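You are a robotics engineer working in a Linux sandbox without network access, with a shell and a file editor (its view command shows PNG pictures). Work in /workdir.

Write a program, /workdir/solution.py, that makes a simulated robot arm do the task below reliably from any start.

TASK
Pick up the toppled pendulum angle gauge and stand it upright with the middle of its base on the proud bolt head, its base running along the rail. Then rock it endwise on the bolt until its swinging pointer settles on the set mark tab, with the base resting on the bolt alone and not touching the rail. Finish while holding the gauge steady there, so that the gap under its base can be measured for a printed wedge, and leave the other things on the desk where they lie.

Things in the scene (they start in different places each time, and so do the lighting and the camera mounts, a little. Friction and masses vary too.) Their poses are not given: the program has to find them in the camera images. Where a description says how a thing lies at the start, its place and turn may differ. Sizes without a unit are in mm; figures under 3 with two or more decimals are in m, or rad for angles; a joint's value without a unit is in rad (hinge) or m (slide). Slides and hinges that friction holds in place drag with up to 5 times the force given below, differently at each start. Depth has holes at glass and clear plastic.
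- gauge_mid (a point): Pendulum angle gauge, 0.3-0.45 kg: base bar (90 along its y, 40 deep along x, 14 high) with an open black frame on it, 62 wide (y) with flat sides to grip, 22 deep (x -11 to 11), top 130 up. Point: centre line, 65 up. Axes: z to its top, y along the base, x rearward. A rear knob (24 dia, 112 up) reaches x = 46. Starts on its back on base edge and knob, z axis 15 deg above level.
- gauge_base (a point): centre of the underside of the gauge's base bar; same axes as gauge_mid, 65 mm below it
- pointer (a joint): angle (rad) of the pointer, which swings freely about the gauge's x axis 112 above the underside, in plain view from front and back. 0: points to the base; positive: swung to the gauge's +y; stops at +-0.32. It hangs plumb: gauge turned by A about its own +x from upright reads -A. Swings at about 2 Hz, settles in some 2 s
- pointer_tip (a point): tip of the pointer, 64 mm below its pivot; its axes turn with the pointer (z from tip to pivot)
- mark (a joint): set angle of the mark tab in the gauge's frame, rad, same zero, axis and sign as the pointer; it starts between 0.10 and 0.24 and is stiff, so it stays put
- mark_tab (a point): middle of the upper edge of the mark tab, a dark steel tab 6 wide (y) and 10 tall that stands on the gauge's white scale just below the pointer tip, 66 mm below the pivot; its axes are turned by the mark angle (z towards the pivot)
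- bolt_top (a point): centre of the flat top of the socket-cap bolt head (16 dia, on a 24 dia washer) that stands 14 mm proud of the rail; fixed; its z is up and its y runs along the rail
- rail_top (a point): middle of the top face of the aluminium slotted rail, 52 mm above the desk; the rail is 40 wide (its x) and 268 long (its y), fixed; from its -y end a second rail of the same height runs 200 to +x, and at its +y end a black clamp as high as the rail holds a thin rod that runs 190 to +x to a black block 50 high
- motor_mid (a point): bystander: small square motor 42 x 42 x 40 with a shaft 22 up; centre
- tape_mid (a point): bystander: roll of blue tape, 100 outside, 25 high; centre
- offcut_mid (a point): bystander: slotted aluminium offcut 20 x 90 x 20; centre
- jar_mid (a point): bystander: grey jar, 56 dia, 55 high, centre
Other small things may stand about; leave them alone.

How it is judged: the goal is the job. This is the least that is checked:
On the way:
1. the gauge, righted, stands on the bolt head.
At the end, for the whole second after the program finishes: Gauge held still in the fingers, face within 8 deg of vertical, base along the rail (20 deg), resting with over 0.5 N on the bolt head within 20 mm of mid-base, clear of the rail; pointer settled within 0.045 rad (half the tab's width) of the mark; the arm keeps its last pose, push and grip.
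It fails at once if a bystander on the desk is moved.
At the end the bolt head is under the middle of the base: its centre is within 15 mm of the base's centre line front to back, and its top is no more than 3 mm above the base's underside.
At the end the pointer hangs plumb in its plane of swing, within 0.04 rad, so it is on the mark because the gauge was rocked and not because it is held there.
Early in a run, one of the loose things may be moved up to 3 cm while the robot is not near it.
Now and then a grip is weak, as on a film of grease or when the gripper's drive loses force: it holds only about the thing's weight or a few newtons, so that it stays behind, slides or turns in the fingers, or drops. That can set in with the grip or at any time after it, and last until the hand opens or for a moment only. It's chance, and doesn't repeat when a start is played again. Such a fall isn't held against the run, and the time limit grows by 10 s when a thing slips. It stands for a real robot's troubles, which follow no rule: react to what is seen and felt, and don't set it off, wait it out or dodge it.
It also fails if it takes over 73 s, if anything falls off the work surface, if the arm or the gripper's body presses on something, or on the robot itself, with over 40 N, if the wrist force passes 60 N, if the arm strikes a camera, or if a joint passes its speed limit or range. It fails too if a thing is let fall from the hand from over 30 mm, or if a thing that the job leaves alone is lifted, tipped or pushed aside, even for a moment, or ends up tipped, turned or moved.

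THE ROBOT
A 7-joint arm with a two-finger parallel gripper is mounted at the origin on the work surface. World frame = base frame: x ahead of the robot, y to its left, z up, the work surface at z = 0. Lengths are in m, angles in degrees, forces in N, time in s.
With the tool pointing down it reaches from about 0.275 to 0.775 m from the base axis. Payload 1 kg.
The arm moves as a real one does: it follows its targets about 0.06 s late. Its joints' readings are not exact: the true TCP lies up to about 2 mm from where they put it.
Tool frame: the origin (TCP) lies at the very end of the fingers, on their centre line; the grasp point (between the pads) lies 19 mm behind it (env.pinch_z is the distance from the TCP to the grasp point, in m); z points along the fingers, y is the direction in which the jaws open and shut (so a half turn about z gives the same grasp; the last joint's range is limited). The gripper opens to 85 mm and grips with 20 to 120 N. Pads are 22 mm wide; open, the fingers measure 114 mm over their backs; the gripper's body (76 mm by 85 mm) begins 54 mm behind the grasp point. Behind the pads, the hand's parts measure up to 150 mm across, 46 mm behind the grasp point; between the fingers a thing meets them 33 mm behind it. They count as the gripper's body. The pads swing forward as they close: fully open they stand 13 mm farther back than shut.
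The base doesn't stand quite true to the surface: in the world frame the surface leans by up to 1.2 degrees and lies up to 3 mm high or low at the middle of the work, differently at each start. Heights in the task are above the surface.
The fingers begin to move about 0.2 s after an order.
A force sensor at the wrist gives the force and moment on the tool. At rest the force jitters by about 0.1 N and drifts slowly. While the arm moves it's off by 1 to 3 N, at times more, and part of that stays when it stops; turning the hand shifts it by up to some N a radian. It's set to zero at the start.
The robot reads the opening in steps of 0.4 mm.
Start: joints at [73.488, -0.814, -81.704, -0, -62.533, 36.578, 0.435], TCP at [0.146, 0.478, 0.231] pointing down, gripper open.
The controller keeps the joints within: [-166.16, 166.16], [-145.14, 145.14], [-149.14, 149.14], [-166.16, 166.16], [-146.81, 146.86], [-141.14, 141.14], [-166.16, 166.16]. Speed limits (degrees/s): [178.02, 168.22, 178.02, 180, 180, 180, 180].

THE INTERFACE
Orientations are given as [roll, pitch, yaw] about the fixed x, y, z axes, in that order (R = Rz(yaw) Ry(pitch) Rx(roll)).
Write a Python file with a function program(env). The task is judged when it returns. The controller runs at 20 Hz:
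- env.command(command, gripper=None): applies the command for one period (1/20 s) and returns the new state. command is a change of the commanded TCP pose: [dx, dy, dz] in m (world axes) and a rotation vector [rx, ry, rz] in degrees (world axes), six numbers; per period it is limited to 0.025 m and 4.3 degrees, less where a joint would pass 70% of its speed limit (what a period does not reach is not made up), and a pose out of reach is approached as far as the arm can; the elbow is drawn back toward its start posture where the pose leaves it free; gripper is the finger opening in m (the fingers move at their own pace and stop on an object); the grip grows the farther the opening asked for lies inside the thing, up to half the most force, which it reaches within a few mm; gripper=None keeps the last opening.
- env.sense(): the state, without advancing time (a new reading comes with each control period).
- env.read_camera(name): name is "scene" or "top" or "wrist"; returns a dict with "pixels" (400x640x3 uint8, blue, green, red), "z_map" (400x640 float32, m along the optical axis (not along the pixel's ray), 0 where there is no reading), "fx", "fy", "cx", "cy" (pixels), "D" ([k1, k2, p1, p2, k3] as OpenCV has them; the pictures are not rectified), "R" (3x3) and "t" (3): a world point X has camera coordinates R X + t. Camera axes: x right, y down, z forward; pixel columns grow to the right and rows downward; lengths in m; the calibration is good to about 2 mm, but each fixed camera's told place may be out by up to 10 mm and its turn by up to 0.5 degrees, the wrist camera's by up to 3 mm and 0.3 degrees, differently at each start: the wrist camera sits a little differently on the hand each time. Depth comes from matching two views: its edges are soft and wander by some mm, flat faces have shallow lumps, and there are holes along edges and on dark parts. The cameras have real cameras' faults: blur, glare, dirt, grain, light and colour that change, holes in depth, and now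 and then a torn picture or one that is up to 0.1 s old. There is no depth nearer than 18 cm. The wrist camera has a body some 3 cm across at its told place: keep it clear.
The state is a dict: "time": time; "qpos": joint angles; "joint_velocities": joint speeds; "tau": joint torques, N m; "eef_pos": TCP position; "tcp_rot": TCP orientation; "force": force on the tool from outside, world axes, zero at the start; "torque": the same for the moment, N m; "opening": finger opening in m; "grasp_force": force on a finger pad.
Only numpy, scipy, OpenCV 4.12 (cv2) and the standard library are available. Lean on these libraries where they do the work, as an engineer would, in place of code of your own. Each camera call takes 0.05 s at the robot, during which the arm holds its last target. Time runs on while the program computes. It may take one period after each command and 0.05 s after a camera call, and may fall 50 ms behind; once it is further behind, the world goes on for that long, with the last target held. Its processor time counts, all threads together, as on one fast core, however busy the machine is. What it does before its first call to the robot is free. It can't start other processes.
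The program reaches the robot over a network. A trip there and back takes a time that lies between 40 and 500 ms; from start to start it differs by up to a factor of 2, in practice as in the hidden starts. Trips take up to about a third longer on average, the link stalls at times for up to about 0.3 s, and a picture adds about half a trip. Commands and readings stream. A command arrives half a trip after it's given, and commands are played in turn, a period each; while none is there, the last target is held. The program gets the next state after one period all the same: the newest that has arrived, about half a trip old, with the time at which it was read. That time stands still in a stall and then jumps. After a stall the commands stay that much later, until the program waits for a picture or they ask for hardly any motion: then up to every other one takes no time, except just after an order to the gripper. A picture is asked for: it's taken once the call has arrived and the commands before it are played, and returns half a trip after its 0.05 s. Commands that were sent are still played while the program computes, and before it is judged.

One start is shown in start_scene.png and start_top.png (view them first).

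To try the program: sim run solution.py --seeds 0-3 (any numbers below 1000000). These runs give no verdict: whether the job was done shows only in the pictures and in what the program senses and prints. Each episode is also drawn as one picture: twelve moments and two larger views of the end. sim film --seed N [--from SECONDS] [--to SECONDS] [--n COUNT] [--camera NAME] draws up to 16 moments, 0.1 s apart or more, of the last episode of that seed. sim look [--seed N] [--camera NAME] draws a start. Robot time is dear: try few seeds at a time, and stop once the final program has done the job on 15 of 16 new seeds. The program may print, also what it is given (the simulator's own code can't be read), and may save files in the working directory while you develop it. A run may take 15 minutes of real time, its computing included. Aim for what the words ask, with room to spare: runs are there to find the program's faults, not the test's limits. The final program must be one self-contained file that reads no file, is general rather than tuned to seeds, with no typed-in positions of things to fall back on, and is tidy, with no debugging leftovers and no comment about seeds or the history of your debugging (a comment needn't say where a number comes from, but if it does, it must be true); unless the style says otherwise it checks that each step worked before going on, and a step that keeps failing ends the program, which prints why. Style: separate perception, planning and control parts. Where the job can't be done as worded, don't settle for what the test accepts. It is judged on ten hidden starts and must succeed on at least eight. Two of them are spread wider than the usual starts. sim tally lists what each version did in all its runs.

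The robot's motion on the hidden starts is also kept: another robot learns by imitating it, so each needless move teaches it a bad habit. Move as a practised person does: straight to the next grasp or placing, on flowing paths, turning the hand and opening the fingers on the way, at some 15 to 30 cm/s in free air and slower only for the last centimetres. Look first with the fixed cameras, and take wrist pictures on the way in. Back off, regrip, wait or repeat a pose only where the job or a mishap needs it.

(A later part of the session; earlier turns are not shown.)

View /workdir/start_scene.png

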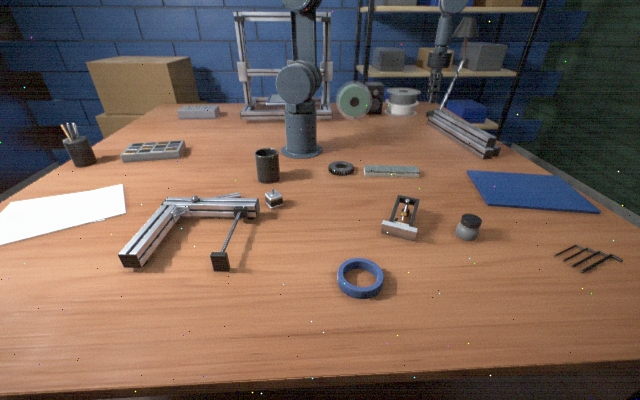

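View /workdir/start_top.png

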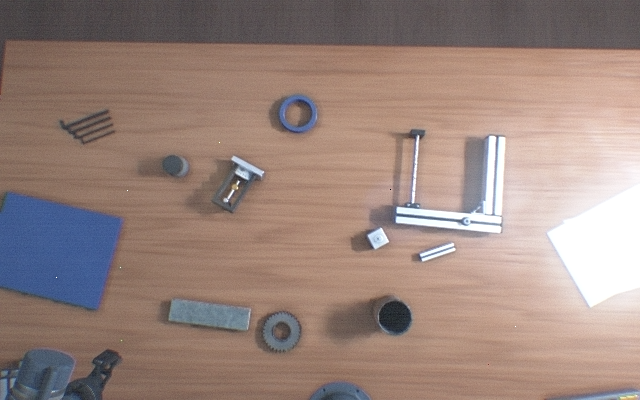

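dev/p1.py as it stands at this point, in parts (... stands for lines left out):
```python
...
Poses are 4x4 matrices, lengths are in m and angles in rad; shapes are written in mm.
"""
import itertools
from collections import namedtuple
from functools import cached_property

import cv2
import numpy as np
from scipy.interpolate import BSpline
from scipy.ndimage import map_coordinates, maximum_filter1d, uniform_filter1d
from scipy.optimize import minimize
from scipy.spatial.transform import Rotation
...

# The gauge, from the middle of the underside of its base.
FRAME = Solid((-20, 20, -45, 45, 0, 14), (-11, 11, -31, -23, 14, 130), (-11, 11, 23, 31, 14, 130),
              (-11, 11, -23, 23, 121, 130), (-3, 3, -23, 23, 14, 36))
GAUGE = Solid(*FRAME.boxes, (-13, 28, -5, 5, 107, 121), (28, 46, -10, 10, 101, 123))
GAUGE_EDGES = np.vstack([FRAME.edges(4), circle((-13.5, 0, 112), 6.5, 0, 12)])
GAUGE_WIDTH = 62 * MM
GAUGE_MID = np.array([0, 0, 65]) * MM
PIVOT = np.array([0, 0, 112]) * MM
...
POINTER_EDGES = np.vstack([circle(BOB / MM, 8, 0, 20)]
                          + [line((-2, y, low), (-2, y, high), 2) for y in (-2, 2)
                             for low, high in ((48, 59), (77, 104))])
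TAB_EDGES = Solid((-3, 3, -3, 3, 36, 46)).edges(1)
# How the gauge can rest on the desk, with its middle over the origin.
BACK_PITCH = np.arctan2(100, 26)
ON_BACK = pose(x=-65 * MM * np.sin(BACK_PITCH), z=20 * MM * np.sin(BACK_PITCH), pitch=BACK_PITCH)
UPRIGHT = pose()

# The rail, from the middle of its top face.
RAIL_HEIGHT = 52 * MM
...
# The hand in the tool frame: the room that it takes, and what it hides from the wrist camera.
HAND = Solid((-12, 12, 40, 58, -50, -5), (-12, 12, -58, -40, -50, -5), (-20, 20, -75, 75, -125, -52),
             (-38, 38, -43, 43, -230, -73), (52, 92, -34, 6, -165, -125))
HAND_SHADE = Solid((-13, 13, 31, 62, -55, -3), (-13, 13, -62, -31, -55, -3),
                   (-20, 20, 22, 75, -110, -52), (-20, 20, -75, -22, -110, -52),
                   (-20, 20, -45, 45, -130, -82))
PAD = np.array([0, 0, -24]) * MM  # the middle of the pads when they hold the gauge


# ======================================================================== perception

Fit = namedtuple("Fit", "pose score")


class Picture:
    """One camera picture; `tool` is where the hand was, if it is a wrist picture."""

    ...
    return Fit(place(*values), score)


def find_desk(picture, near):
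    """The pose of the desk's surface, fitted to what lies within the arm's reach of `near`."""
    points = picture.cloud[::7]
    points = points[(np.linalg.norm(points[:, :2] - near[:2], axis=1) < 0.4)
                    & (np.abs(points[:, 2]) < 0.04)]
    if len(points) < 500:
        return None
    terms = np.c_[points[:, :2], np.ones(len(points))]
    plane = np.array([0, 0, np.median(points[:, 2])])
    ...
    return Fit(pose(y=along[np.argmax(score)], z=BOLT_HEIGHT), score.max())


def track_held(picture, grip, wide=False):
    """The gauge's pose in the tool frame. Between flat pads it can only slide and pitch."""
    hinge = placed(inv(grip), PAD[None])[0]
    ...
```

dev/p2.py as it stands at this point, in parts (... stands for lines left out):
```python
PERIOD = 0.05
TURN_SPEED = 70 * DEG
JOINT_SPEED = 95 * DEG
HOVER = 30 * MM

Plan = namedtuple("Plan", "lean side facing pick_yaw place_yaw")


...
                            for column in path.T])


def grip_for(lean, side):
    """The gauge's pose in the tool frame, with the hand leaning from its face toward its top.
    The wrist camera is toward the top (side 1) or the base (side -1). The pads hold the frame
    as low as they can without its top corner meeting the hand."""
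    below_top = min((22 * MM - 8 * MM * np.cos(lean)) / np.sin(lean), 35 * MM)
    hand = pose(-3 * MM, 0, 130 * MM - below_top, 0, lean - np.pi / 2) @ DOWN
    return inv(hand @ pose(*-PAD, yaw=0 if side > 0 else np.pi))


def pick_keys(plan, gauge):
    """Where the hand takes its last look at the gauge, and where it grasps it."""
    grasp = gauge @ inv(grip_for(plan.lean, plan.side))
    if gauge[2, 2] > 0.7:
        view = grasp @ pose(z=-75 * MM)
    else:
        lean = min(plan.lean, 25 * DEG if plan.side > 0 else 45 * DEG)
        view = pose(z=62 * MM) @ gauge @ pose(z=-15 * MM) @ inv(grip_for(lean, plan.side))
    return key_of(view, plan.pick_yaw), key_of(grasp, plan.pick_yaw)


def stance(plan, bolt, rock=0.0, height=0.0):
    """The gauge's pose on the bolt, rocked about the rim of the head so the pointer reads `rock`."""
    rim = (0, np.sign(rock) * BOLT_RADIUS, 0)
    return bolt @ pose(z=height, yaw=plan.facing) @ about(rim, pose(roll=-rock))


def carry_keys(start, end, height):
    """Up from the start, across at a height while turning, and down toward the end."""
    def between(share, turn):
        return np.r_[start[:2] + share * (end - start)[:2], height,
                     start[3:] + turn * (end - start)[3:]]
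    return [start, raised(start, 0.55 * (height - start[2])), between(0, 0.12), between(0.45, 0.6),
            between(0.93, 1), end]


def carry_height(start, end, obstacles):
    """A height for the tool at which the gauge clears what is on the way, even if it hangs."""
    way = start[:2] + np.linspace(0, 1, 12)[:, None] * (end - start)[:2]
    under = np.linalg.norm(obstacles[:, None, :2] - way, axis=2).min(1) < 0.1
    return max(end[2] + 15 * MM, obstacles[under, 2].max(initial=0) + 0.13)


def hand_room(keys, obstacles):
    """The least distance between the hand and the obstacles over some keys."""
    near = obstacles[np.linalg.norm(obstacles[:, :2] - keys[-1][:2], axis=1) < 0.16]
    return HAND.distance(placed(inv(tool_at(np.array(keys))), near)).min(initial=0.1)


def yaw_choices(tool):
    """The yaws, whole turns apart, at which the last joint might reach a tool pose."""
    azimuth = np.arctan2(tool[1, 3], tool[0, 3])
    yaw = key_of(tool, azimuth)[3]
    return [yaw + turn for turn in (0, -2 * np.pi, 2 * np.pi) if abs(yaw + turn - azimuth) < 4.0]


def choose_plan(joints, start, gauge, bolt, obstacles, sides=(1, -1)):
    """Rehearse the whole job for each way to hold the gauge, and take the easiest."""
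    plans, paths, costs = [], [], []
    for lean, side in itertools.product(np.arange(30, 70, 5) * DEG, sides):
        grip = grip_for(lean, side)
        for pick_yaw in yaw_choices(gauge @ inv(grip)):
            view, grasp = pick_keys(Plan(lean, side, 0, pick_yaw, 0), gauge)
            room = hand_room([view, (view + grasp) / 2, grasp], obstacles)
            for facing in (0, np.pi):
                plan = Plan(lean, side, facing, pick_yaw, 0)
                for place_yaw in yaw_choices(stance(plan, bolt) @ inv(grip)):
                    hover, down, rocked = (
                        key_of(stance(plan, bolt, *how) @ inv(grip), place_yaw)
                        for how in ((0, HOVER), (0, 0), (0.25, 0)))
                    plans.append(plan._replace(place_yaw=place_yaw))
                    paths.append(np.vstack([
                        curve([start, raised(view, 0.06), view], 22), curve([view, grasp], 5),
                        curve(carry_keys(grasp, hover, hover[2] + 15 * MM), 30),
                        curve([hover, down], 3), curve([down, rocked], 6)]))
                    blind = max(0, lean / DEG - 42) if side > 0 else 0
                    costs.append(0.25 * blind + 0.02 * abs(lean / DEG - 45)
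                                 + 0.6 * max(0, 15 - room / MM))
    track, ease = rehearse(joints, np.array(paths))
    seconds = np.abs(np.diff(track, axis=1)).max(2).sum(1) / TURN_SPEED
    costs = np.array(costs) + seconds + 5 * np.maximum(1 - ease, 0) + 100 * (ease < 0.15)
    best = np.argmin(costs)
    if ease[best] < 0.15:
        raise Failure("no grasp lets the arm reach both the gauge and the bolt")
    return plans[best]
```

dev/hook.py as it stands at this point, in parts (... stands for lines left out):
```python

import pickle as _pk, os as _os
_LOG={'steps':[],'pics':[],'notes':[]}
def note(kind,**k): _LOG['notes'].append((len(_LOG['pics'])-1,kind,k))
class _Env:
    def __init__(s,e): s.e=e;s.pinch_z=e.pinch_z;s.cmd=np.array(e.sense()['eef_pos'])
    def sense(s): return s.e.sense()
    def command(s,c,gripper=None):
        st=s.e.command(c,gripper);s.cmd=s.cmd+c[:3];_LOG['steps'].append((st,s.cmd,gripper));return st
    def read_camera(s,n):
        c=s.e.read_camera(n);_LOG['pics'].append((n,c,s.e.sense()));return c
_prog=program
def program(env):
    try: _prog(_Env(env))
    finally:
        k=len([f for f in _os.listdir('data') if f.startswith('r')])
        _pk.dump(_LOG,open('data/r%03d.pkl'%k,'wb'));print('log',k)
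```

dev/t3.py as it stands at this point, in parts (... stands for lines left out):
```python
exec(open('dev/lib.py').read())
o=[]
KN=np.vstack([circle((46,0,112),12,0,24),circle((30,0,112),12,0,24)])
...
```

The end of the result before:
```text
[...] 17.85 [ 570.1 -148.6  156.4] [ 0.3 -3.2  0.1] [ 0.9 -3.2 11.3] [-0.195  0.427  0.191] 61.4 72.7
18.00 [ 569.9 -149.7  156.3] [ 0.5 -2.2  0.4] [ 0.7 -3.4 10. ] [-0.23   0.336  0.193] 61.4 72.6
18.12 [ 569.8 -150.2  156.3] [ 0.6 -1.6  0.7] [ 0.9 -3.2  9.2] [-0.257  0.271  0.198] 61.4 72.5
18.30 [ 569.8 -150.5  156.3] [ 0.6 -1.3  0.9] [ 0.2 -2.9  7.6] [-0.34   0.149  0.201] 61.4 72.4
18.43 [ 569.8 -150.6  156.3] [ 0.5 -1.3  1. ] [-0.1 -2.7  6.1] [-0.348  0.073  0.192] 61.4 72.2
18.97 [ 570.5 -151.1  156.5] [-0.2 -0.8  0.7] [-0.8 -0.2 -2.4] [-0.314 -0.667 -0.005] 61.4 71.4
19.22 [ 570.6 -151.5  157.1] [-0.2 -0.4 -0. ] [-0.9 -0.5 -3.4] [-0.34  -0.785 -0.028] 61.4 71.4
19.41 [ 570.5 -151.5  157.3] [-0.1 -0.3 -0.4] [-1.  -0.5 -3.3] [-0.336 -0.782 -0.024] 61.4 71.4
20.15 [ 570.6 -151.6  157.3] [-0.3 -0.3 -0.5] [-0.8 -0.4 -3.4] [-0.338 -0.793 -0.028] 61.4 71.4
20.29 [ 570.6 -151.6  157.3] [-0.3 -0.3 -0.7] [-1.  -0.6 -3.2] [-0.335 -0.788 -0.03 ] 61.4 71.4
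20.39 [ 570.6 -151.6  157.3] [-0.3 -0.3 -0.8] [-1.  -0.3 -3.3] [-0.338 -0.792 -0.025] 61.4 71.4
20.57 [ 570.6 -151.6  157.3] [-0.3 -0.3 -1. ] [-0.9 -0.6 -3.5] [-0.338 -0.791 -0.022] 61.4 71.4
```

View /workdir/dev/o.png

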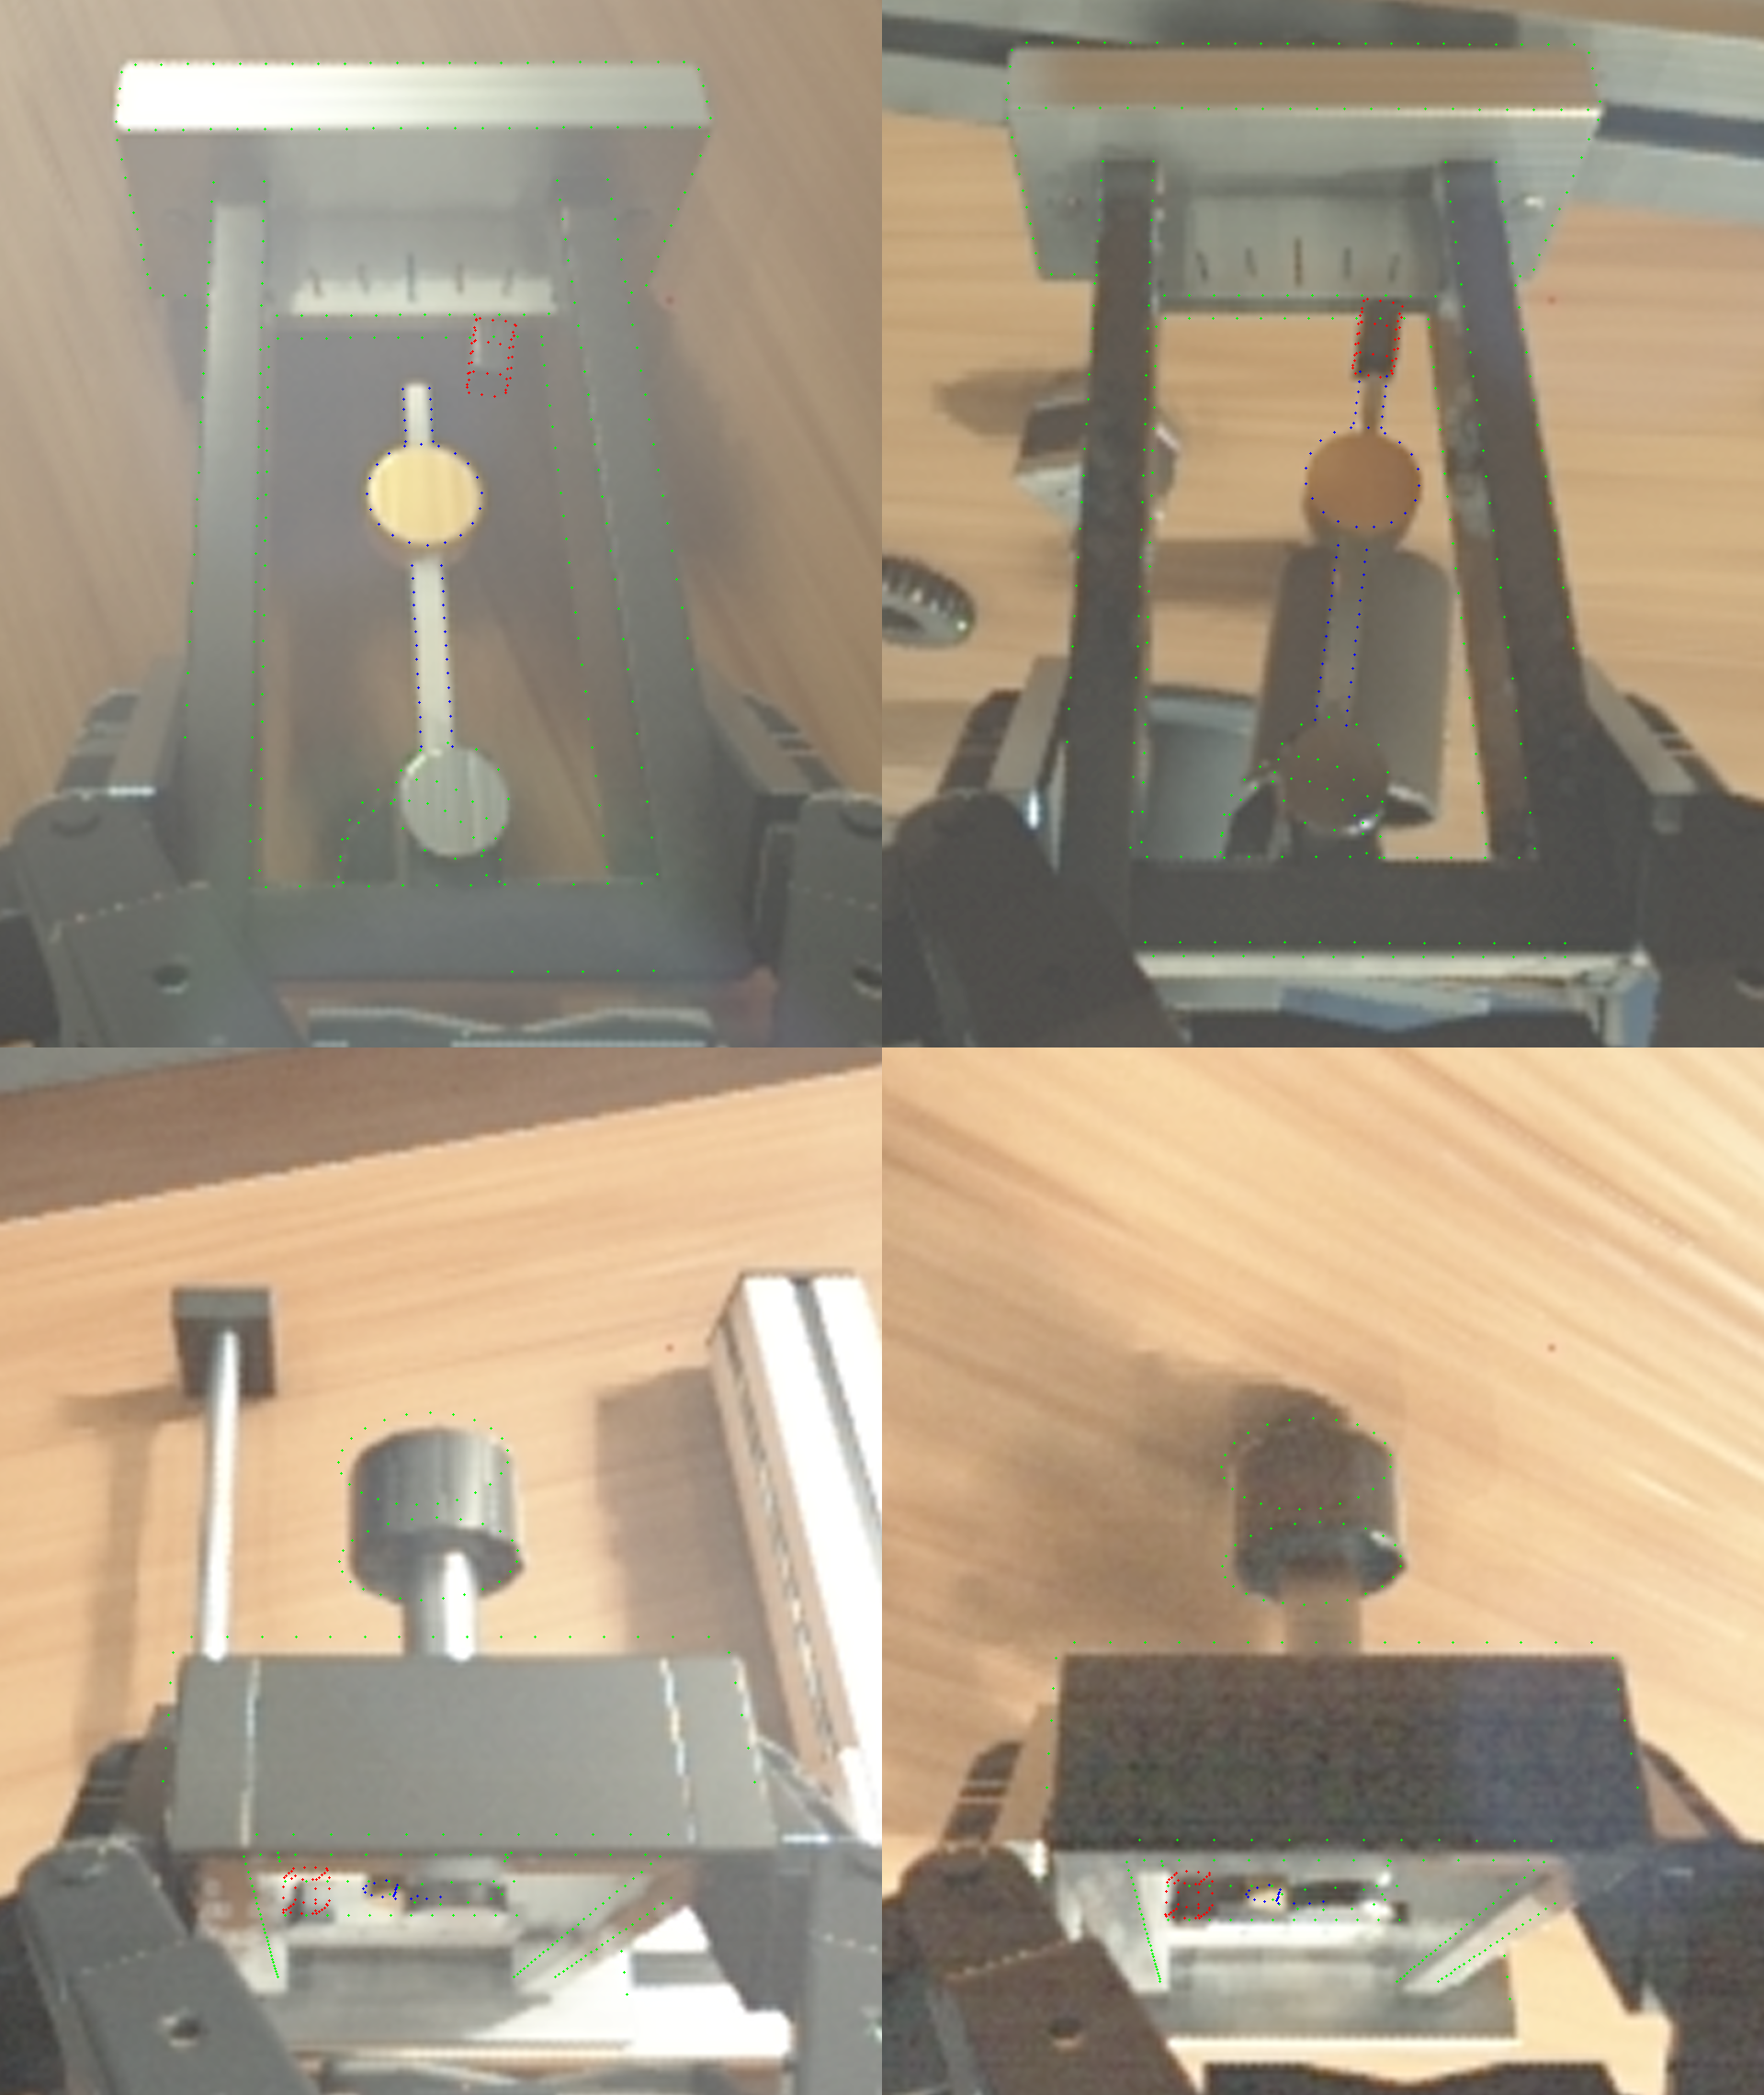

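```bash
cd /workdir; python3 - <<'E'
s=open('dev/p1.py').read()
def rep(a,b):
    global s
    assert a in s,a
    s=s.replace(a,b)
rep('''(-3, 3, -23, 23, 14, 36))
GAUGE = Solid(*FRAME.boxes, (-13, 28, -5, 5, 107, 121), (28, 46, -10, 10, 101, 123))
GAUGE_EDGES = np.vstack([FRAME.edges(4), circle((-13.5, 0, 112), 6.5, 0, 12)])
''','''(-3, 2, -23, 23, 14, 36))
GAUGE = Solid(*FRAME.boxes, (-13, 32, -5, 5, 107, 121), (32, 46, -9, 9, 102, 122))
GAUGE_EDGES = np.vstack([FRAME.edges(4), circle((-13.5, 0, 112), 6.5, 0, 12),
                         circle((46, 0, 112), 12, 0, 20), circle((32, 0, 112), 12, 0, 12)]
                        + [line((32, y, 112), (46, y, 112), 2.5) for y in (-12, 12)])
''')
rep('''TAB_EDGES = Solid((-3, 3, -3, 3, 36, 46)).edges(1)
''','''TAB_LINE = line((-1, 0, 38), (-1, 0, 45.5), 1)[:, :3]
MARKS = np.arange(0.08, 0.262, 0.004)
''')
rep('''UPRIGHT = pose()
''','''ON_FACE = pose(x=65 * MM, z=20 * MM, pitch=-93 * DEG)
UPRIGHT = pose()
''')
rep('''HAND_SHADE = Solid((-13, 13, 31, 62, -55, -3), (-13, 13, -62, -31, -55, -3),
                   (-20, 20, 22, 75, -110, -52), (-20, 20, -75, -22, -110, -52),
                   (-20, 20, -45, 45, -130, -82))''','''HAND_SHADE = Solid((-12, 12, 32, 58, -50, -3), (-12, 12, -58, -32, -50, -3),
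                   (-19, 19, 29, 75, -110, -48), (-19, 19, -75, -29, -110, -48),
                   (-19, 19, 18, 29, -110, -68), (-19, 19, -29, -18, -110, -68),
                   (-17, 17, -45, 45, -130, -83))''')
s=s[:s.index('def track_held')]+'''def track_held(picture, grip):
    """The held gauge's pose in the tool frame; between flat pads it can only slide and pitch."""
    hinge = placed(inv(grip), PAD[None])[0]

    def place(x, y, z, pitch):
        return picture.tool @ grip @ about(hinge, pose(pitch=pitch)) @ pose(x, y, z)

    steps = (1.5 * MM, MM, 1.5 * MM, 1.5 * DEG)
    fit = fit_edges(picture, GAUGE_EDGES, GAUGE, place,
                    lattice(span(3 * MM, 1.5 * MM), span(3 * MM, 1.5 * MM), span(3 * MM, 3 * MM),
                            span(3 * DEG, 1.5 * DEG)), steps, 1.2)
    if fit.score < CLEAR_MATCH:
        match, found = picture.matcher(2.0), []
        for pitch in np.arange(-100, 30, 3) * DEG:
            T = place(0, 0, 0, pitch)
            shown = picture.visible(GAUGE_EDGES, T, (GAUGE, T))
            tries = lattice(span(12 * MM, 3 * MM), [0], np.arange(-33, 13, 3) * MM, [pitch])
            if len(shown) > 60:
                scores = match(shown[::len(shown) // 60], place(*tries.T))
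                found.append((scores.max(), *tries[np.argmax(scores)]))
        near = lattice(span(2 * MM, 2 * MM), span(3 * MM, 1.5 * MM), span(2 * MM, 2 * MM),
                       span(2 * DEG, 2 * DEG))
        for _, *values in sorted(found, reverse=True)[:4]:
            other = fit_edges(picture, GAUGE_EDGES, GAUGE, place, values + near, steps, 1.2)
            if other.score > fit.score + 0.02:
                fit = other
    return Fit(inv(picture.tool) @ fit.pose, fit.score)


def swung(angles):
    return about(PIVOT, pose(roll=angles))


def tab_evidence(picture, gauge):
    """For each of MARKS, how much a bar of the tab's width stands out from both its sides."""
    step = MARKS[1] - MARKS[0]
    angles = MARKS[0] + np.arange(-18, len(MARKS) + 18) * step
    points = placed(gauge @ swung(angles), TAB_LINE)
    if picture.shows(points[18:-18].reshape(-1, 3), (GAUGE, gauge)).mean() < 0.6:
        return np.zeros(len(MARKS))
    strip = cv2.remap(picture.pixels, np.float32(picture.project(points)), None, cv2.INTER_CUBIC)
    colour = np.log(strip.mean(1) + 20)
    inside = uniform_filter1d(colour, 15, axis=0)[18:-18]
    beside = uniform_filter1d(colour, 5, axis=0)
    left, right = inside - beside[3:-33], inside - beside[33:-3]
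    return np.sqrt(np.maximum(np.sum(left * right, axis=1), 0))


def read_pointer(picture, gauge, expected):
    """The pointer's angle, near the one expected, and how well it matches the picture."""
    T = gauge @ swung(expected)
    shown = picture.visible(POINTER_EDGES, T, (GAUGE, gauge))
    if len(shown) < 0.6 * len(POINTER_EDGES):
        return expected, 0.0
    angles = expected + span(0.1, 0.002)
    scores = picture.matcher(0.7)(shown, gauge @ swung(angles))
    return angles[np.argmax(scores)], scores.max()
'''
rep('''Fit = namedtuple("Fit", "pose score")
''','''Fit = namedtuple("Fit", "pose score")
FAIR_MATCH = 0.3  # an edge score below this is not believed
CLEAR_MATCH = 0.45  # and above this no better match is looked for
''')
open('dev/p1.py','w').write(s)

s=open('dev/p2.py').read()
rep('HOVER = 30 * MM','HOVER = 35 * MM\nLIFT = 30 * MM')
rep('''Plan = namedtuple("Plan", "lean side facing pick_yaw place_yaw")''','''Plan = namedtuple("Plan", "lean side pick_yaw target place_yaw")''')
s=s[:s.index('def grip_for')]+'''def grip_for(lean, side):
    """The gauge's pose in the tool frame, with the hand leaning from its face toward its top.
    The wrist camera is toward the top (side 1) or the base (side -1). The pads hold the frame
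    as low as they can without its top corner, or from behind its knob, meeting the hand."""
    if lean < np.pi / 2:
        x, z = -4 * MM, 130 * MM - min((22 * MM - 7 * MM * np.cos(lean)) / np.sin(lean), 35 * MM)
    else:
        x, z = 6 * MM, 113 * MM
    hand = pose(x, 0, z, 0, lean - np.pi / 2) @ DOWN
    return inv(hand @ pose(*-PAD, yaw=0 if side > 0 else np.pi))


def pick_keys(plan, gauge):
    """Where the hand takes its last look at the gauge, and where it grasps it."""
    grasp = gauge @ inv(grip_for(plan.lean, plan.side))
    if gauge[2, 2] > 0.7:
        view = grasp @ pose(z=-80 * MM)
    elif plan.lean > np.pi / 2:
        view = pose(z=75 * MM) @ grasp
    else:
        lean, lower = (18 * DEG, 25 * MM) if plan.side > 0 else (min(plan.lean, 45 * DEG), 5 * MM)
        view = pose(z=65 * MM) @ gauge @ pose(z=-lower) @ inv(grip_for(lean, plan.side))
    return key_of(view, plan.pick_yaw), key_of(grasp, plan.pick_yaw)


def stance(seat, rock=0.0, height=0.0):
    """The gauge's pose over its seat on the bolt, rocked about the rim of the bolt's head."""
    return seat @ pose(z=height) @ about((0, BOLT_RADIUS, 0), pose(roll=-rock))


def carry_keys(start, end, height):
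    """Up from the start, across at a height while turning, and down toward the end."""
    def between(share, turn):
        return np.r_[start[:2] + share * (end - start)[:2], height,
                     start[3:] + turn * (end - start)[3:]]
    return [raised(start, 0.55 * (height - start[2])), between(0.02, 0.15), between(0.45, 0.6),
            between(0.93, 1), end]


def carry_height(start, end, obstacles):
    """A height for the tool at which the gauge clears what is on the way, even if it hangs."""
    way = start[:2] + np.linspace(0, 1, 12)[:, None] * (end - start)[:2]
    under = np.linalg.norm(obstacles[:, None, :2] - way, axis=2).min(1) < 0.1
    return max(end[2] + 10 * MM, start[2] + 10 * MM, obstacles[under, 2].max(initial=0) + 0.125)


def hand_room(keys, obstacles):
    """The least distance between the hand and the obstacles over some keys."""
    near = obstacles[np.linalg.norm(obstacles[:, :2] - keys[-1][:2], axis=1) < 0.16]
    return HAND.distance(placed(inv(tool_at(np.array(keys))), near)).min(initial=0.1)


def yaw_choices(tool):
    """The yaws, whole turns apart, at which the last joint might reach a tool pose."""
    azimuth = np.arctan2(tool[1, 3], tool[0, 3])
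    yaw = key_of(tool, azimuth)[3]
    return [yaw + turn for turn in (0, -2 * np.pi, 2 * np.pi) if abs(yaw + turn - azimuth) < 4.0]


def choose_plan(joints, start, gauge, targets, leans, obstacles, rock):
    """Rehearse the pick, the carry to each target and the rocking for each way to hold the
    gauge. Gives the best plan, or None if the arm can do none of them."""
    plans, paths, costs = [], [], []
    for lean, side in itertools.product(np.multiply(leans, DEG), (1, -1)):
        grip = grip_for(lean, side)
        # From the top side the camera sees less of the pointer the more the hand leans.
        blindness = 2 + 0.15 * (lean / DEG - 30) if rock and side > 0 else 0
        for pick_yaw in yaw_choices(gauge @ inv(grip)):
            view, grasp = pick_keys(Plan(lean, side, pick_yaw, None, None), gauge)
            room = hand_room([view, (view + grasp) / 2, grasp], obstacles)
            pick = np.vstack([curve([start, raised(view, 0.06), view], 20), curve([view, grasp], 5)])
            for k, target in enumerate(targets):
                for place_yaw in yaw_choices(target @ inv(grip)):
                    down, rocked = (key_of(stance(target, angle) @ inv(grip), place_yaw)
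                                    for angle in (0, rock))
                    tilt = max(abs(grasp[4]), abs(down[4]))
                    if room < 0 or tilt > 62 * DEG:
                        continue
                    hover = raised(down, HOVER)
                    carry = carry_keys(grasp, hover, max(hover[2] + 10 * MM, 0.18))
                    plans.append(Plan(lean, side, pick_yaw, k, place_yaw))
                    paths.append(np.vstack([pick, curve([grasp] + carry, 26),
                                            curve([down, rocked], 6)]))
                    costs.append(blindness + 0.03 * tilt / DEG + 0.6 * max(0, 15 - room / MM))
    if not plans:
        return None
    track, ease = rehearse(joints, np.array(paths))
    seconds = np.abs(np.diff(track, axis=1)).max(2).sum(1) / TURN_SPEED
    costs = np.where(ease < 0.2, np.inf, costs + seconds + 5 * np.maximum(1 - ease, 0))
    return plans[np.argmin(costs)] if np.isfinite(costs).any() else None


def regrip_poses(desk, gauge, obstacles):
    """Poses at a clear spot near the gauge, turned so that any grasp can be had from them."""
    radius, azimuth = lattice(np.arange(0.46, 0.63, 0.02), np.arange(-35, 45, 2) * DEG).T
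    spots = np.c_[radius * np.cos(azimuth), radius * np.sin(azimuth)]
    room = np.linalg.norm(spots[:, None] - obstacles[::3, :2], axis=2).min(1)
    best = np.argmax(4 * np.minimum(room, 0.12) - np.linalg.norm(spots - gauge[:2, 3], axis=1))
    return [desk @ pose(*spots[best], 0, azimuth[best] + turn * DEG) @ rest
            for rest in (ON_BACK, UPRIGHT) for turn in (-120, -60, 60, 120)]
'''
open('dev/p2.py','w').write(s)
E
cat > dev/p3.py <<'E'


# ======================================================================== control

OPEN = 0.085
SHUT = 0.045
TOUCH = 3.0  # N
PRESS = 8.0  # N


class Arm:
    """Streams keys to the robot and keeps its latest states."""

    def __init__(self, env):
        self.env = env
        self.states = deque([env.sense()], maxlen=12)
        self.key = key_of(self.tool, self.joints[0] - self.joints[6])
        self.holding = False

    @property
    def joints(self):
        return np.asarray(self.states[-1]["qpos"]) * DEG

    @property
    def tool(self):
        T = pose(*self.states[-1]["eef_pos"])
        T[:3, :3] = Rotation.from_euler("xyz", self.states[-1]["tcp_rot"], degrees=True).as_matrix()
        return T

    @property
    def opening(self):
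        return self.states[-1]["opening"]

    def force(self, periods=2):
        return np.mean([state["force"] for state in list(self.states)[-periods:]], axis=0)

    def step(self, key, gripper=None):
        old, new = tool_at(np.array([self.key, key]))
        turn = Rotation.from_matrix(new[:3, :3] @ old[:3, :3].T).as_rotvec(degrees=True)
        self.states.append(self.env.command(np.r_[key[:3] - self.key[:3], turn], gripper))
        self.key = key
        if self.holding and self.opening < GAUGE_WIDTH - 8 * MM:
            self.holding = False
            raise Mishap("the gauge has left the fingers")

    def hold(self, seconds, gripper=None):
        for _ in range(round(seconds / PERIOD)):
            self.step(self.key, gripper)

    def move(self, keys, speed=0.26, gripper=None, bump=14.0):
        """Follow the curve over the keys. At a sudden force, ease off and return False."""
        for key in timed([self.key] + list(keys), self.joints, speed):
            self.step(key, gripper)
            if np.linalg.norm(self.force() - self.states[0]["force"]) > bump:
                for back in curve([self.key, key_of(self.tool, self.key[3])], 4)[1:]:
                    self.step(back)
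                self.hold(0.6)
                return False
        return True

    def grip(self):
        """Shut the fingers; tells whether they have the gauge's frame between them."""
        for _ in range(40):
            self.step(self.key, SHUT)
            if self.opening < OPEN - 5 * MM and self.states[-3]["opening"] - self.opening < 0.5 * MM:
                break
        self.holding = abs(self.opening - GAUGE_WIDTH) < 3 * MM
        return self.holding

    def release(self):
        self.holding = False
        for _ in range(40):
            self.step(self.key, OPEN)
            if self.opening > OPEN - 5 * MM:
                break

    def picture(self, camera):
        self.hold(PERIOD)
        shot = self.env.read_camera(camera)
        self.states.append(self.env.sense())
        return Picture(shot, self.tool if camera == "wrist" else None)


class Press:
    """Keeps the held gauge on the bolt with a light push. The joints stick, so the push is
    set as a small depth below the height at which the gauge is felt to rest."""

    def __init__(self, arm, seat, grip):
        self.arm, self.seat, self.grip = arm, seat, grip
        self.free = arm.force(1)[2]
        self.rock, self.floor, self.depth = 0.0, 0.0, 1.5 * MM

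    @property
    def load(self):
        return self.arm.force()[2] - self.free

    @property
    def height(self):
        """How far the base's underside is above the rim of the bolt, by the arm's readings."""
        rim = placed(self.seat, np.array([[0, BOLT_RADIUS, 0]]))
        return -placed(inv(self.arm.tool @ self.grip), rim)[0, 2]

    def key(self, height):
        return key_of(stance(self.seat, self.rock, height) @ inv(self.grip), self.arm.key[3])

    def land(self):
        """Come down on the bolt; tells whether it was felt at its height."""
        height = 2 * MM
        self.arm.move([self.key(max(0.5 * self.height, 6 * MM)), self.key(height)], 0.08, bump=8.0)
        while self.load < TOUCH and self.height > -7 * MM and height > -14 * MM:
            height -= 5 * MM * PERIOD
            self.arm.step(self.key(height))
        self.floor = self.height
        return self.load >= TOUCH and abs(self.floor) < 7 * MM

    def rock_to(self, angle, seconds):
        start, count = self.rock, round(seconds / PERIOD)
        for k in range(1, count + 1):
            self.rock = start + (angle - start) * np.sin(k / count * np.pi / 2) ** 2
            if self.load > TOUCH:
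                self.floor += 0.25 * (self.height - self.floor)
            else:
                self.floor -= 2 * MM * PERIOD
            self.floor = max(self.floor, -7 * MM)
            self.depth = np.clip(self.depth + 0.012 * MM * (PRESS - self.load), 0.6 * MM, 2.5 * MM)
            self.arm.step(self.key(self.floor - self.depth))


# ======================================================================== the job

class Job:
    FRONT_LEANS = (30, 35, 40, 45, 50, 55, 60, 65)
    REGRIP_LEANS = (15, 30, 45, 135, 145)

    def __init__(self, env):
        self.arm = Arm(env)
        self.aside = self.arm.key
        self.desk = self.rail = self.bolt = self.obstacles = None
        self.gauge = self.rest = self.grip = None
        self.evidence = np.zeros(len(MARKS))

    def run(self):
        self.survey()
        for _ in range(6):
            try:
                if self.attempt():
                    return
            except Mishap as mishap:
                print(f"{mishap}; picking it up again")
                self.recover()
        raise Failure("the gauge could not be brought to the bolt in six tries")

    def attempt(self):
        """Do the job, or where no one grasp will do it, set the gauge down for a better one."""
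        arm = self.arm
        plan = choose_plan(arm.joints, arm.key, self.gauge, self.seats(), self.FRONT_LEANS,
                           self.obstacles, MARKS[-1])
        note('plan', plan=plan)
        if plan:
            self.pick(plan)
            self.carry(self.seats()[plan.target], plan.place_yaw)
            self.place(plan)
            return True
        targets = regrip_poses(self.desk, self.gauge, self.obstacles)
        plan = choose_plan(arm.joints, arm.key, self.gauge, targets, self.REGRIP_LEANS,
                           self.obstacles, 0)
        note('plan', plan=plan)
        if not plan:
            raise Failure("the gauge lies where the hand cannot grasp it")
        self.pick(plan)
        self.carry(targets[plan.target], plan.place_yaw)
        self.set_down(targets[plan.target])
        return False

    def seats(self):
        """The gauge standing on the bolt, facing one way or the other."""
        return [self.rail @ self.bolt @ pose(yaw=yaw) for yaw in (0, np.pi)]

    # ---- looking

    def survey(self):
        for _ in range(4):
            picture = self.arm.picture("top")
            self.desk = find_desk(picture, self.arm.key, None)
            if self.desk is None:
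                continue
            heights = HeightMap(picture, self.desk)
            self.rail, rail_score = search_rail(picture, heights)
            self.bolt, bolt_score = find_bolt(picture, self.rail)
            note('survey', rail=rail_score, bolt=bolt_score)
            if (rail_score > CLEAR_MATCH and bolt_score > FAIR_MATCH
                    and self.locate(picture, heights, [ON_BACK])):
                return
        raise Failure("the top camera does not show the gauge, the rail and the bolt")

    def locate(self, picture, heights, rests):
        (gauge, score), rest = search_gauge(picture, heights, rests)
        note('locate', gauge=gauge, score=score)
        if score < FAIR_MATCH:
            return False
        self.gauge, self.rest = gauge, rest
        points = heights.obstacles()
        self.obstacles = points[GAUGE.distance(placed(inv(gauge), points)) > 15 * MM]
        return True

    def look_at_gauge(self):
        for _ in range(3):
            picture = self.arm.picture("wrist")
            desk = find_desk(picture, self.arm.key, self.desk)
            gauge, score = refine_gauge(picture, desk, self.gauge, self.rest)
            note('view', prior=self.gauge, gauge=gauge, score=score, desk=desk, rest=self.rest)
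            if score > FAIR_MATCH:
                self.gauge, self.desk = gauge, desk
                self.evidence += tab_evidence(picture, gauge)
                return
        raise Mishap("the gauge is not where it was seen")

    def look_at_grip(self):
        """Measure how the gauge sits in the hand. Gives the picture and whether it has slipped."""
        for _ in range(4):
            picture = self.arm.picture("wrist")
            grip, score = track_held(picture, self.grip)
            note('held', prior=self.grip, grip=grip, score=score)
            if score > FAIR_MATCH:
                shift = np.linalg.norm(placed(inv(grip), PAD[None]) - placed(inv(self.grip), PAD[None]))
                pitch = coordinates(inv(self.grip) @ grip)[4]
                self.grip = grip
                return picture, shift > 7 * MM or abs(pitch) > 5 * DEG
        raise Failure("the wrist camera cannot make out the held gauge")

    def look_at_rail(self):
        for _ in range(3):
            picture, _ = self.look_at_grip()
            desk = find_desk(picture, self.arm.key, self.desk)
            rail, score = refine_rail(picture, desk, self.rail, picture.tool @ self.grip)
            note('rail', prior=self.rail, rail=rail, score=score, bolt=self.bolt, desk=desk)
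            if score > FAIR_MATCH:
                self.rail, self.desk = rail, desk
                self.evidence += tab_evidence(picture, picture.tool @ self.grip)
                return
        raise Failure("the wrist camera cannot make out the rail")

    # ---- handling

    def pick(self, plan):
        arm = self.arm
        view, _ = pick_keys(plan, self.gauge)
        far = np.linalg.norm((view - arm.key)[:2]) > 0.05 or abs(view[3] - arm.key[3]) > 30 * DEG
        above = raised(view, 0.06)
        keys = [raised(arm.key, max(0, above[2] - arm.key[2])), above, view] if far else [view]
        if not arm.move(keys, gripper=OPEN):
            raise Mishap("the hand met something on its way to the gauge")
        self.look_at_gauge()
        view, grasp = pick_keys(plan, self.gauge)
        if not arm.move([view + 0.1 * (grasp - view), raised(view + 0.6 * (grasp - view), 0.012),
                         grasp], 0.12):
            raise Mishap("the fingers met something beside the gauge")
        if not arm.grip():
            raise Mishap("the fingers did not shut on the gauge's frame")
        nominal = grip_for(plan.lean, plan.side)
        x, _, z, _, pitch, _ = coordinates(inv(arm.tool @ nominal) @ self.gauge)
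        self.grip = nominal @ pose(x, 0, z, pitch=pitch)
        arm.move([raised(grasp, LIFT)], 0.15)
        picture, slipped = self.look_at_grip()
        if slipped:
            arm.holding = False
            arm.move([grasp], 0.05, bump=10.0)
            raise Mishap("the gauge turned in the fingers as it was lifted")
        self.evidence += tab_evidence(picture, picture.tool @ self.grip)

    def carry(self, target, yaw):
        arm = self.arm
        hover = raised(key_of(target @ inv(self.grip), yaw), HOVER)
        if not arm.move(carry_keys(arm.key, hover, carry_height(arm.key, hover, self.obstacles))):
            print("the gauge met something on the way; lifting it clear")
            arm.move([raised(arm.key, 0.04), raised(hover, 0.04), raised(hover, 0.03)], 0.12)

    def set_down(self, target):
        arm = self.arm
        picture, slipped = self.look_at_grip()
        target = find_desk(picture, arm.key, self.desk) @ inv(self.desk) @ target
        down = key_of(target @ inv(self.grip), arm.key[3])
        free = arm.force(1)[2]
        arm.move([raised(down, HOVER if slipped else 0.015), raised(down, 2 * MM)], 0.08, bump=8.0)
        while arm.force()[2] - free < TOUCH and arm.key[2] > down[2] - 10 * MM:
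            arm.step(raised(arm.key, -6 * MM * PERIOD))
        self.gauge, self.rest = target, UPRIGHT if target[2, 2] > 0.7 else ON_BACK
        self.let_go()

    def let_go(self):
        arm = self.arm
        arm.release()
        back = key_of(tool_at(arm.key) @ pose(z=-45 * MM), arm.key[3])
        arm.move([back, raised(back, 0.035)], 0.2)

    def recover(self):
        """Open the hand, draw it back and find the gauge, moving aside if the arm hides it."""
        arm = self.arm
        arm.hold(0.3)
        self.let_go()
        for camera in ("wrist", "top", "aside", "top", "top"):
            if camera == "aside":
                arm.move([raised(arm.key, max(0, self.aside[2] - arm.key[2])), self.aside])
                continue
            picture = arm.picture(camera)
            if camera == "wrist":
                gauge, score = refine_gauge(picture, self.desk, self.gauge, self.rest)
                note('view', prior=self.gauge, gauge=gauge, score=score, desk=self.desk, rest=self.rest)
                if score > CLEAR_MATCH:
                    self.gauge = gauge
                    return
            else:
                heights = HeightMap(picture, find_desk(picture, arm.key, self.desk))
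                if self.locate(picture, heights, [ON_BACK, UPRIGHT, ON_FACE]):
                    return
        raise Failure("the gauge is not to be found on its back, its face or its base")

    def place(self, plan):
        arm = self.arm
        for _ in range(4):
            self.look_at_rail()
            press = Press(arm, self.seats()[plan.target], self.grip)
            if not press.land():
                print("the bolt was not felt under the base; looking again")
            elif self.rock(press):
                return
            press.rock = 0
            arm.move([raised(arm.key, 8 * MM), press.key(12 * MM)], 0.05)
            arm.hold(0.2)
        raise Failure("the gauge would not stay seated on the bolt")

    def rock(self, press):
        """Rock the standing gauge until the pointer rests on the mark. False if it loses its seat."""
        press.rock_to(0, 0.4)
        mark = MARKS[np.argmax(self.evidence)]
        note('mark', evidence=self.evidence.copy())
        if self.evidence.max() < 0.1:
            raise Failure("the mark tab cannot be made out")
        goal = mark
        for _ in range(5):
            press.rock_to(goal, 0.5 + 4.5 * abs(goal - press.rock))
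            errors = []
            for wait in (0.6, 0.25):
                press.rock_to(goal, wait)
                picture, slipped = self.look_at_grip()
                gauge = picture.tool @ self.grip
                x, y, _, _, pitch, roll = coordinates(inv(stance(press.seat, goal)) @ gauge)
                plumb = goal - roll
                pointer, score = read_pointer(picture, gauge, plumb)
                note('rock', mark=mark, plumb=plumb, pointer=pointer, score=score, x=x, y=y, pitch=pitch, load=press.load, floor=press.floor, depth=press.depth)
                if max(abs(x), abs(y)) > 8 * MM:
                    print("the base has shifted on the bolt; seating it again")
                    return False
                errors.append(mark - (pointer if score > 0.2 else plumb))
            if slipped or abs(pitch) > 4 * DEG:
                press.grip = self.grip
                press.floor = press.height
                self.arm.move([press.key(press.floor - press.depth)], 0.03)
            elif abs(np.mean(errors)) < 0.012 and np.ptp(errors) < 0.02 and press.load > TOUCH:
                print(f"done: mark at {mark:.3f} rad, pointer off by {np.mean(errors):.3f} rad, "
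                      f"{press.load:.1f} N on the bolt")
                return True
            goal = np.clip(goal + 0.8 * np.mean(errors), mark - 0.04, mark + 0.04)
        raise Failure("the pointer would not settle on the mark")


def program(env):
    try:
        Job(env).run()
    except Failure as failure:
        print(f"stopped: {failure}")
E
python3 - <<'E'
s=open('/workdir/dev/p1.py').read()
s=s.replace('import namedtuple','import deque, namedtuple').replace('import map_coordinates, ','import ')
s=s.replace('''def find_desk(picture, near):
    """The pose of the desk's surface, fitted to what lies within the arm's reach of `near`."""''','''def find_desk(picture, fallback):
    """The pose of the desk's surface, fitted to the flat part of what lies in the arm's reach."""''')
s=s.replace('''    points = points[(np.linalg.norm(points[:, :2] - near[:2], axis=1) < 0.4)
                    & (np.abs(points[:, 2]) < 0.04)]
    if len(points) < 500:
        return None''','''    points = points[(np.abs(points - (0.53, 0, 0)) < (0.33, 0.5, 0.04)).all(1)
                    & (np.linalg.norm(points - picture.eye, axis=1) < 0.4 + picture.eye[2])]
    if len(points) < 500:
        return fallback''')
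open('/workdir/dev/p1.py','w').write(s)
s=open('/workdir/dev/p3.py').read()
s=s.replace('find_desk(picture, self.arm.key, ','find_desk(picture, ').replace('find_desk(picture, arm.key, ','find_desk(picture, ')
open('/workdir/dev/p3.py','w').write(s)
s=open('/workdir/dev/hook.py').read()
s=s.replace("def note(kind,**k): _LOG['notes'].append((len(_LOG['pics'])-1,kind,k))","""def note(kind,**k):
    _LOG['notes'].append((len(_LOG['pics'])-1,kind,k));t=_LOG['pics'][-1][2]['time']
    if kind=='plan':
        p=k['plan'];print('%.1f plan'%t,p and '%s%d pick %d target %d place %d'%('TB'[p.side<0],round(p.lean/DEG),p.pick_yaw/DEG,p.target,p.place_yaw/DEG));return
    if kind=='mark': e=k['evidence'];print('%.1f mark %.3f ev %.2f rival %.2f'%(t,MARKS[e.argmax()],e.max(),e[abs(MARKS-MARKS[e.argmax()])>.05].max()));return
    o='%.1f %s '%(t,kind)+' '.join('%s=%.3f'%(a,b*(1e3 if a in('x','y','floor','depth') else 1)) for a,b in k.items() if np.ndim(b)==0)
    if 'prior' in k: o+=' d='+str((coordinates(inv(k['prior'])@k.get('grip',k.get('gauge',k.get('rail'))))*([1e3]*3+[1/DEG]*3)).round(1).tolist())
    print(o)""")
s=s.replace("""        k=len([f for f in _os.listdir('data') if f.startswith('r')])
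        _pk.dump(_LOG,open('data/r%03d.pkl'%k,'wb'));print('log',k)""","""        for k in range(1000):
            try: f=open('data/r%03d.pkl'%k,'xb');break
            except FileExistsError: pass
        for n,c,s in _LOG['pics']: c['z_map']=c['z_map'].astype('f4')
        _pk.dump(_LOG,f);f.close();print('log',k)""")
open('/workdir/dev/hook.py','w').write(s)
E
cat > dev/t3.py <<'E'
exec(open('dev/lib.py').read())
o=[]
for k in(0,1):
    L=load(k);grip=L['notes'][1][2]['grip'];n=L['notes'][0][2]
    p=pic(L,1);t=time.time();g,s=refine_gauge(p,find_desk(p,None),n['gauge'],ON_BACK);e=tab_evidence(p,g);print(s,MARKS[e.argmax()],e[::3],time.time()-t)
    for i in range(2,len(L['pics'])):
        p=pic(L,i);t=time.time();f=track_held(p,grip);t=time.time()-t;g=p.tool@f.pose;e=tab_evidence(p,g)
        print('%.2f %.2f'%(t,f.score),coordinates(inv(grip)@f.pose)*([1e3]*3+[1/DEG]*3),MARKS[e.argmax()].round(3),e.max().round(2),np.array(read_pointer(p,g,0 if i<5 else [.28,.17][k])))
        if i==3:
            im=draw(p,[(GAUGE_EDGES,g,[(GAUGE,g)])],4,(220,110,470,320));v,u=np.mgrid[110:320:3,220:470:3];X=placed(inv(p.view),np.c_[(np.c_[u.ravel(),v.ravel()]-p.centre)/p.focus,np.ones(u.size)]*.3)
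            for a,b in np.c_[u.ravel(),v.ravel()][~p.shows(X)]: cv2.circle(im,(int((a-220)*4),int((b-110)*4)),1,(0,0,255),-1)
            o.append(im)
cv2.imwrite('dev/o.png',np.hstack(o))
E
python3 dev/t3.py
```

View /workdir/dev/o.png

```text
0.5438035300737343 0.21200000000000013 [0.    0.    0.    0.09  0.141 0.142 0.    0.    0.    0.    0.24  0.31  0.192 0.    0.167 0.29 ] 0.6650958061218262
0.06 0.49 [-0.627 -1.071 -0.749 -0.    -0.321  0.   ] 0.256 0.54 [0. 0.]
0.76 0.51 [ 31.79   -1.62   -9.809   0.    -13.079   0.   ] 0.08 0.0 [0. 0.]
0.83 0.57 [ 52.803  -1.532  -2.825  -0.    -22.68    0.   ] 0.08 0.0 [0. 0.]
0.47 0.49 [ 33.476  -1.757 -12.392  -0.    -13.207   0.   ] 0.08 0.0 [0.28 0.  ]
0.50 0.56 [ 52.956  -1.363  -2.897  -0.    -22.693   0.   ] 0.08 0.0 [0.28 0.  ]
0.51 0.48 [ 33.367  -1.849 -12.562  -0.    -13.197   0.   ] 0.08 0.0 [0.28 0.  ]
0.532445908925597 0.1680000000000001 [0.183 0.152 0.    0.    0.    0.052 0.486 0.666 0.599 0.262 0.    0.    0.    0.22  0.444 0.484] 0.35006189346313477
0.53 0.56 [137.888   3.841 109.238  -0.    -85.509   0.   ] 0.08 0.0 [0. 0.]
0.05 0.52 [-5.328  1.261 -0.353 -0.     3.634  0.   ] 0.168 1.09 [0.01  0.305]
0.07 0.54 [-1.834  1.283 -2.799  0.     1.143  0.   ] 0.172 1.33 [-0.004  0.393]
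0.06 0.50 [-2.51   1.52  -2.413 -0.     2.249  0.   ] 0.172 1.3 [0.164 0.341]
0.07 0.51 [-1.828  1.313 -2.811 -0.     0.964  0.   ] 0.172 1.3 [0.176 0.359]
0.08 0.51 [-2.067  1.285 -2.578  0.     1.137  0.   ] 0.172 1.3 [0.176 0.367]
```

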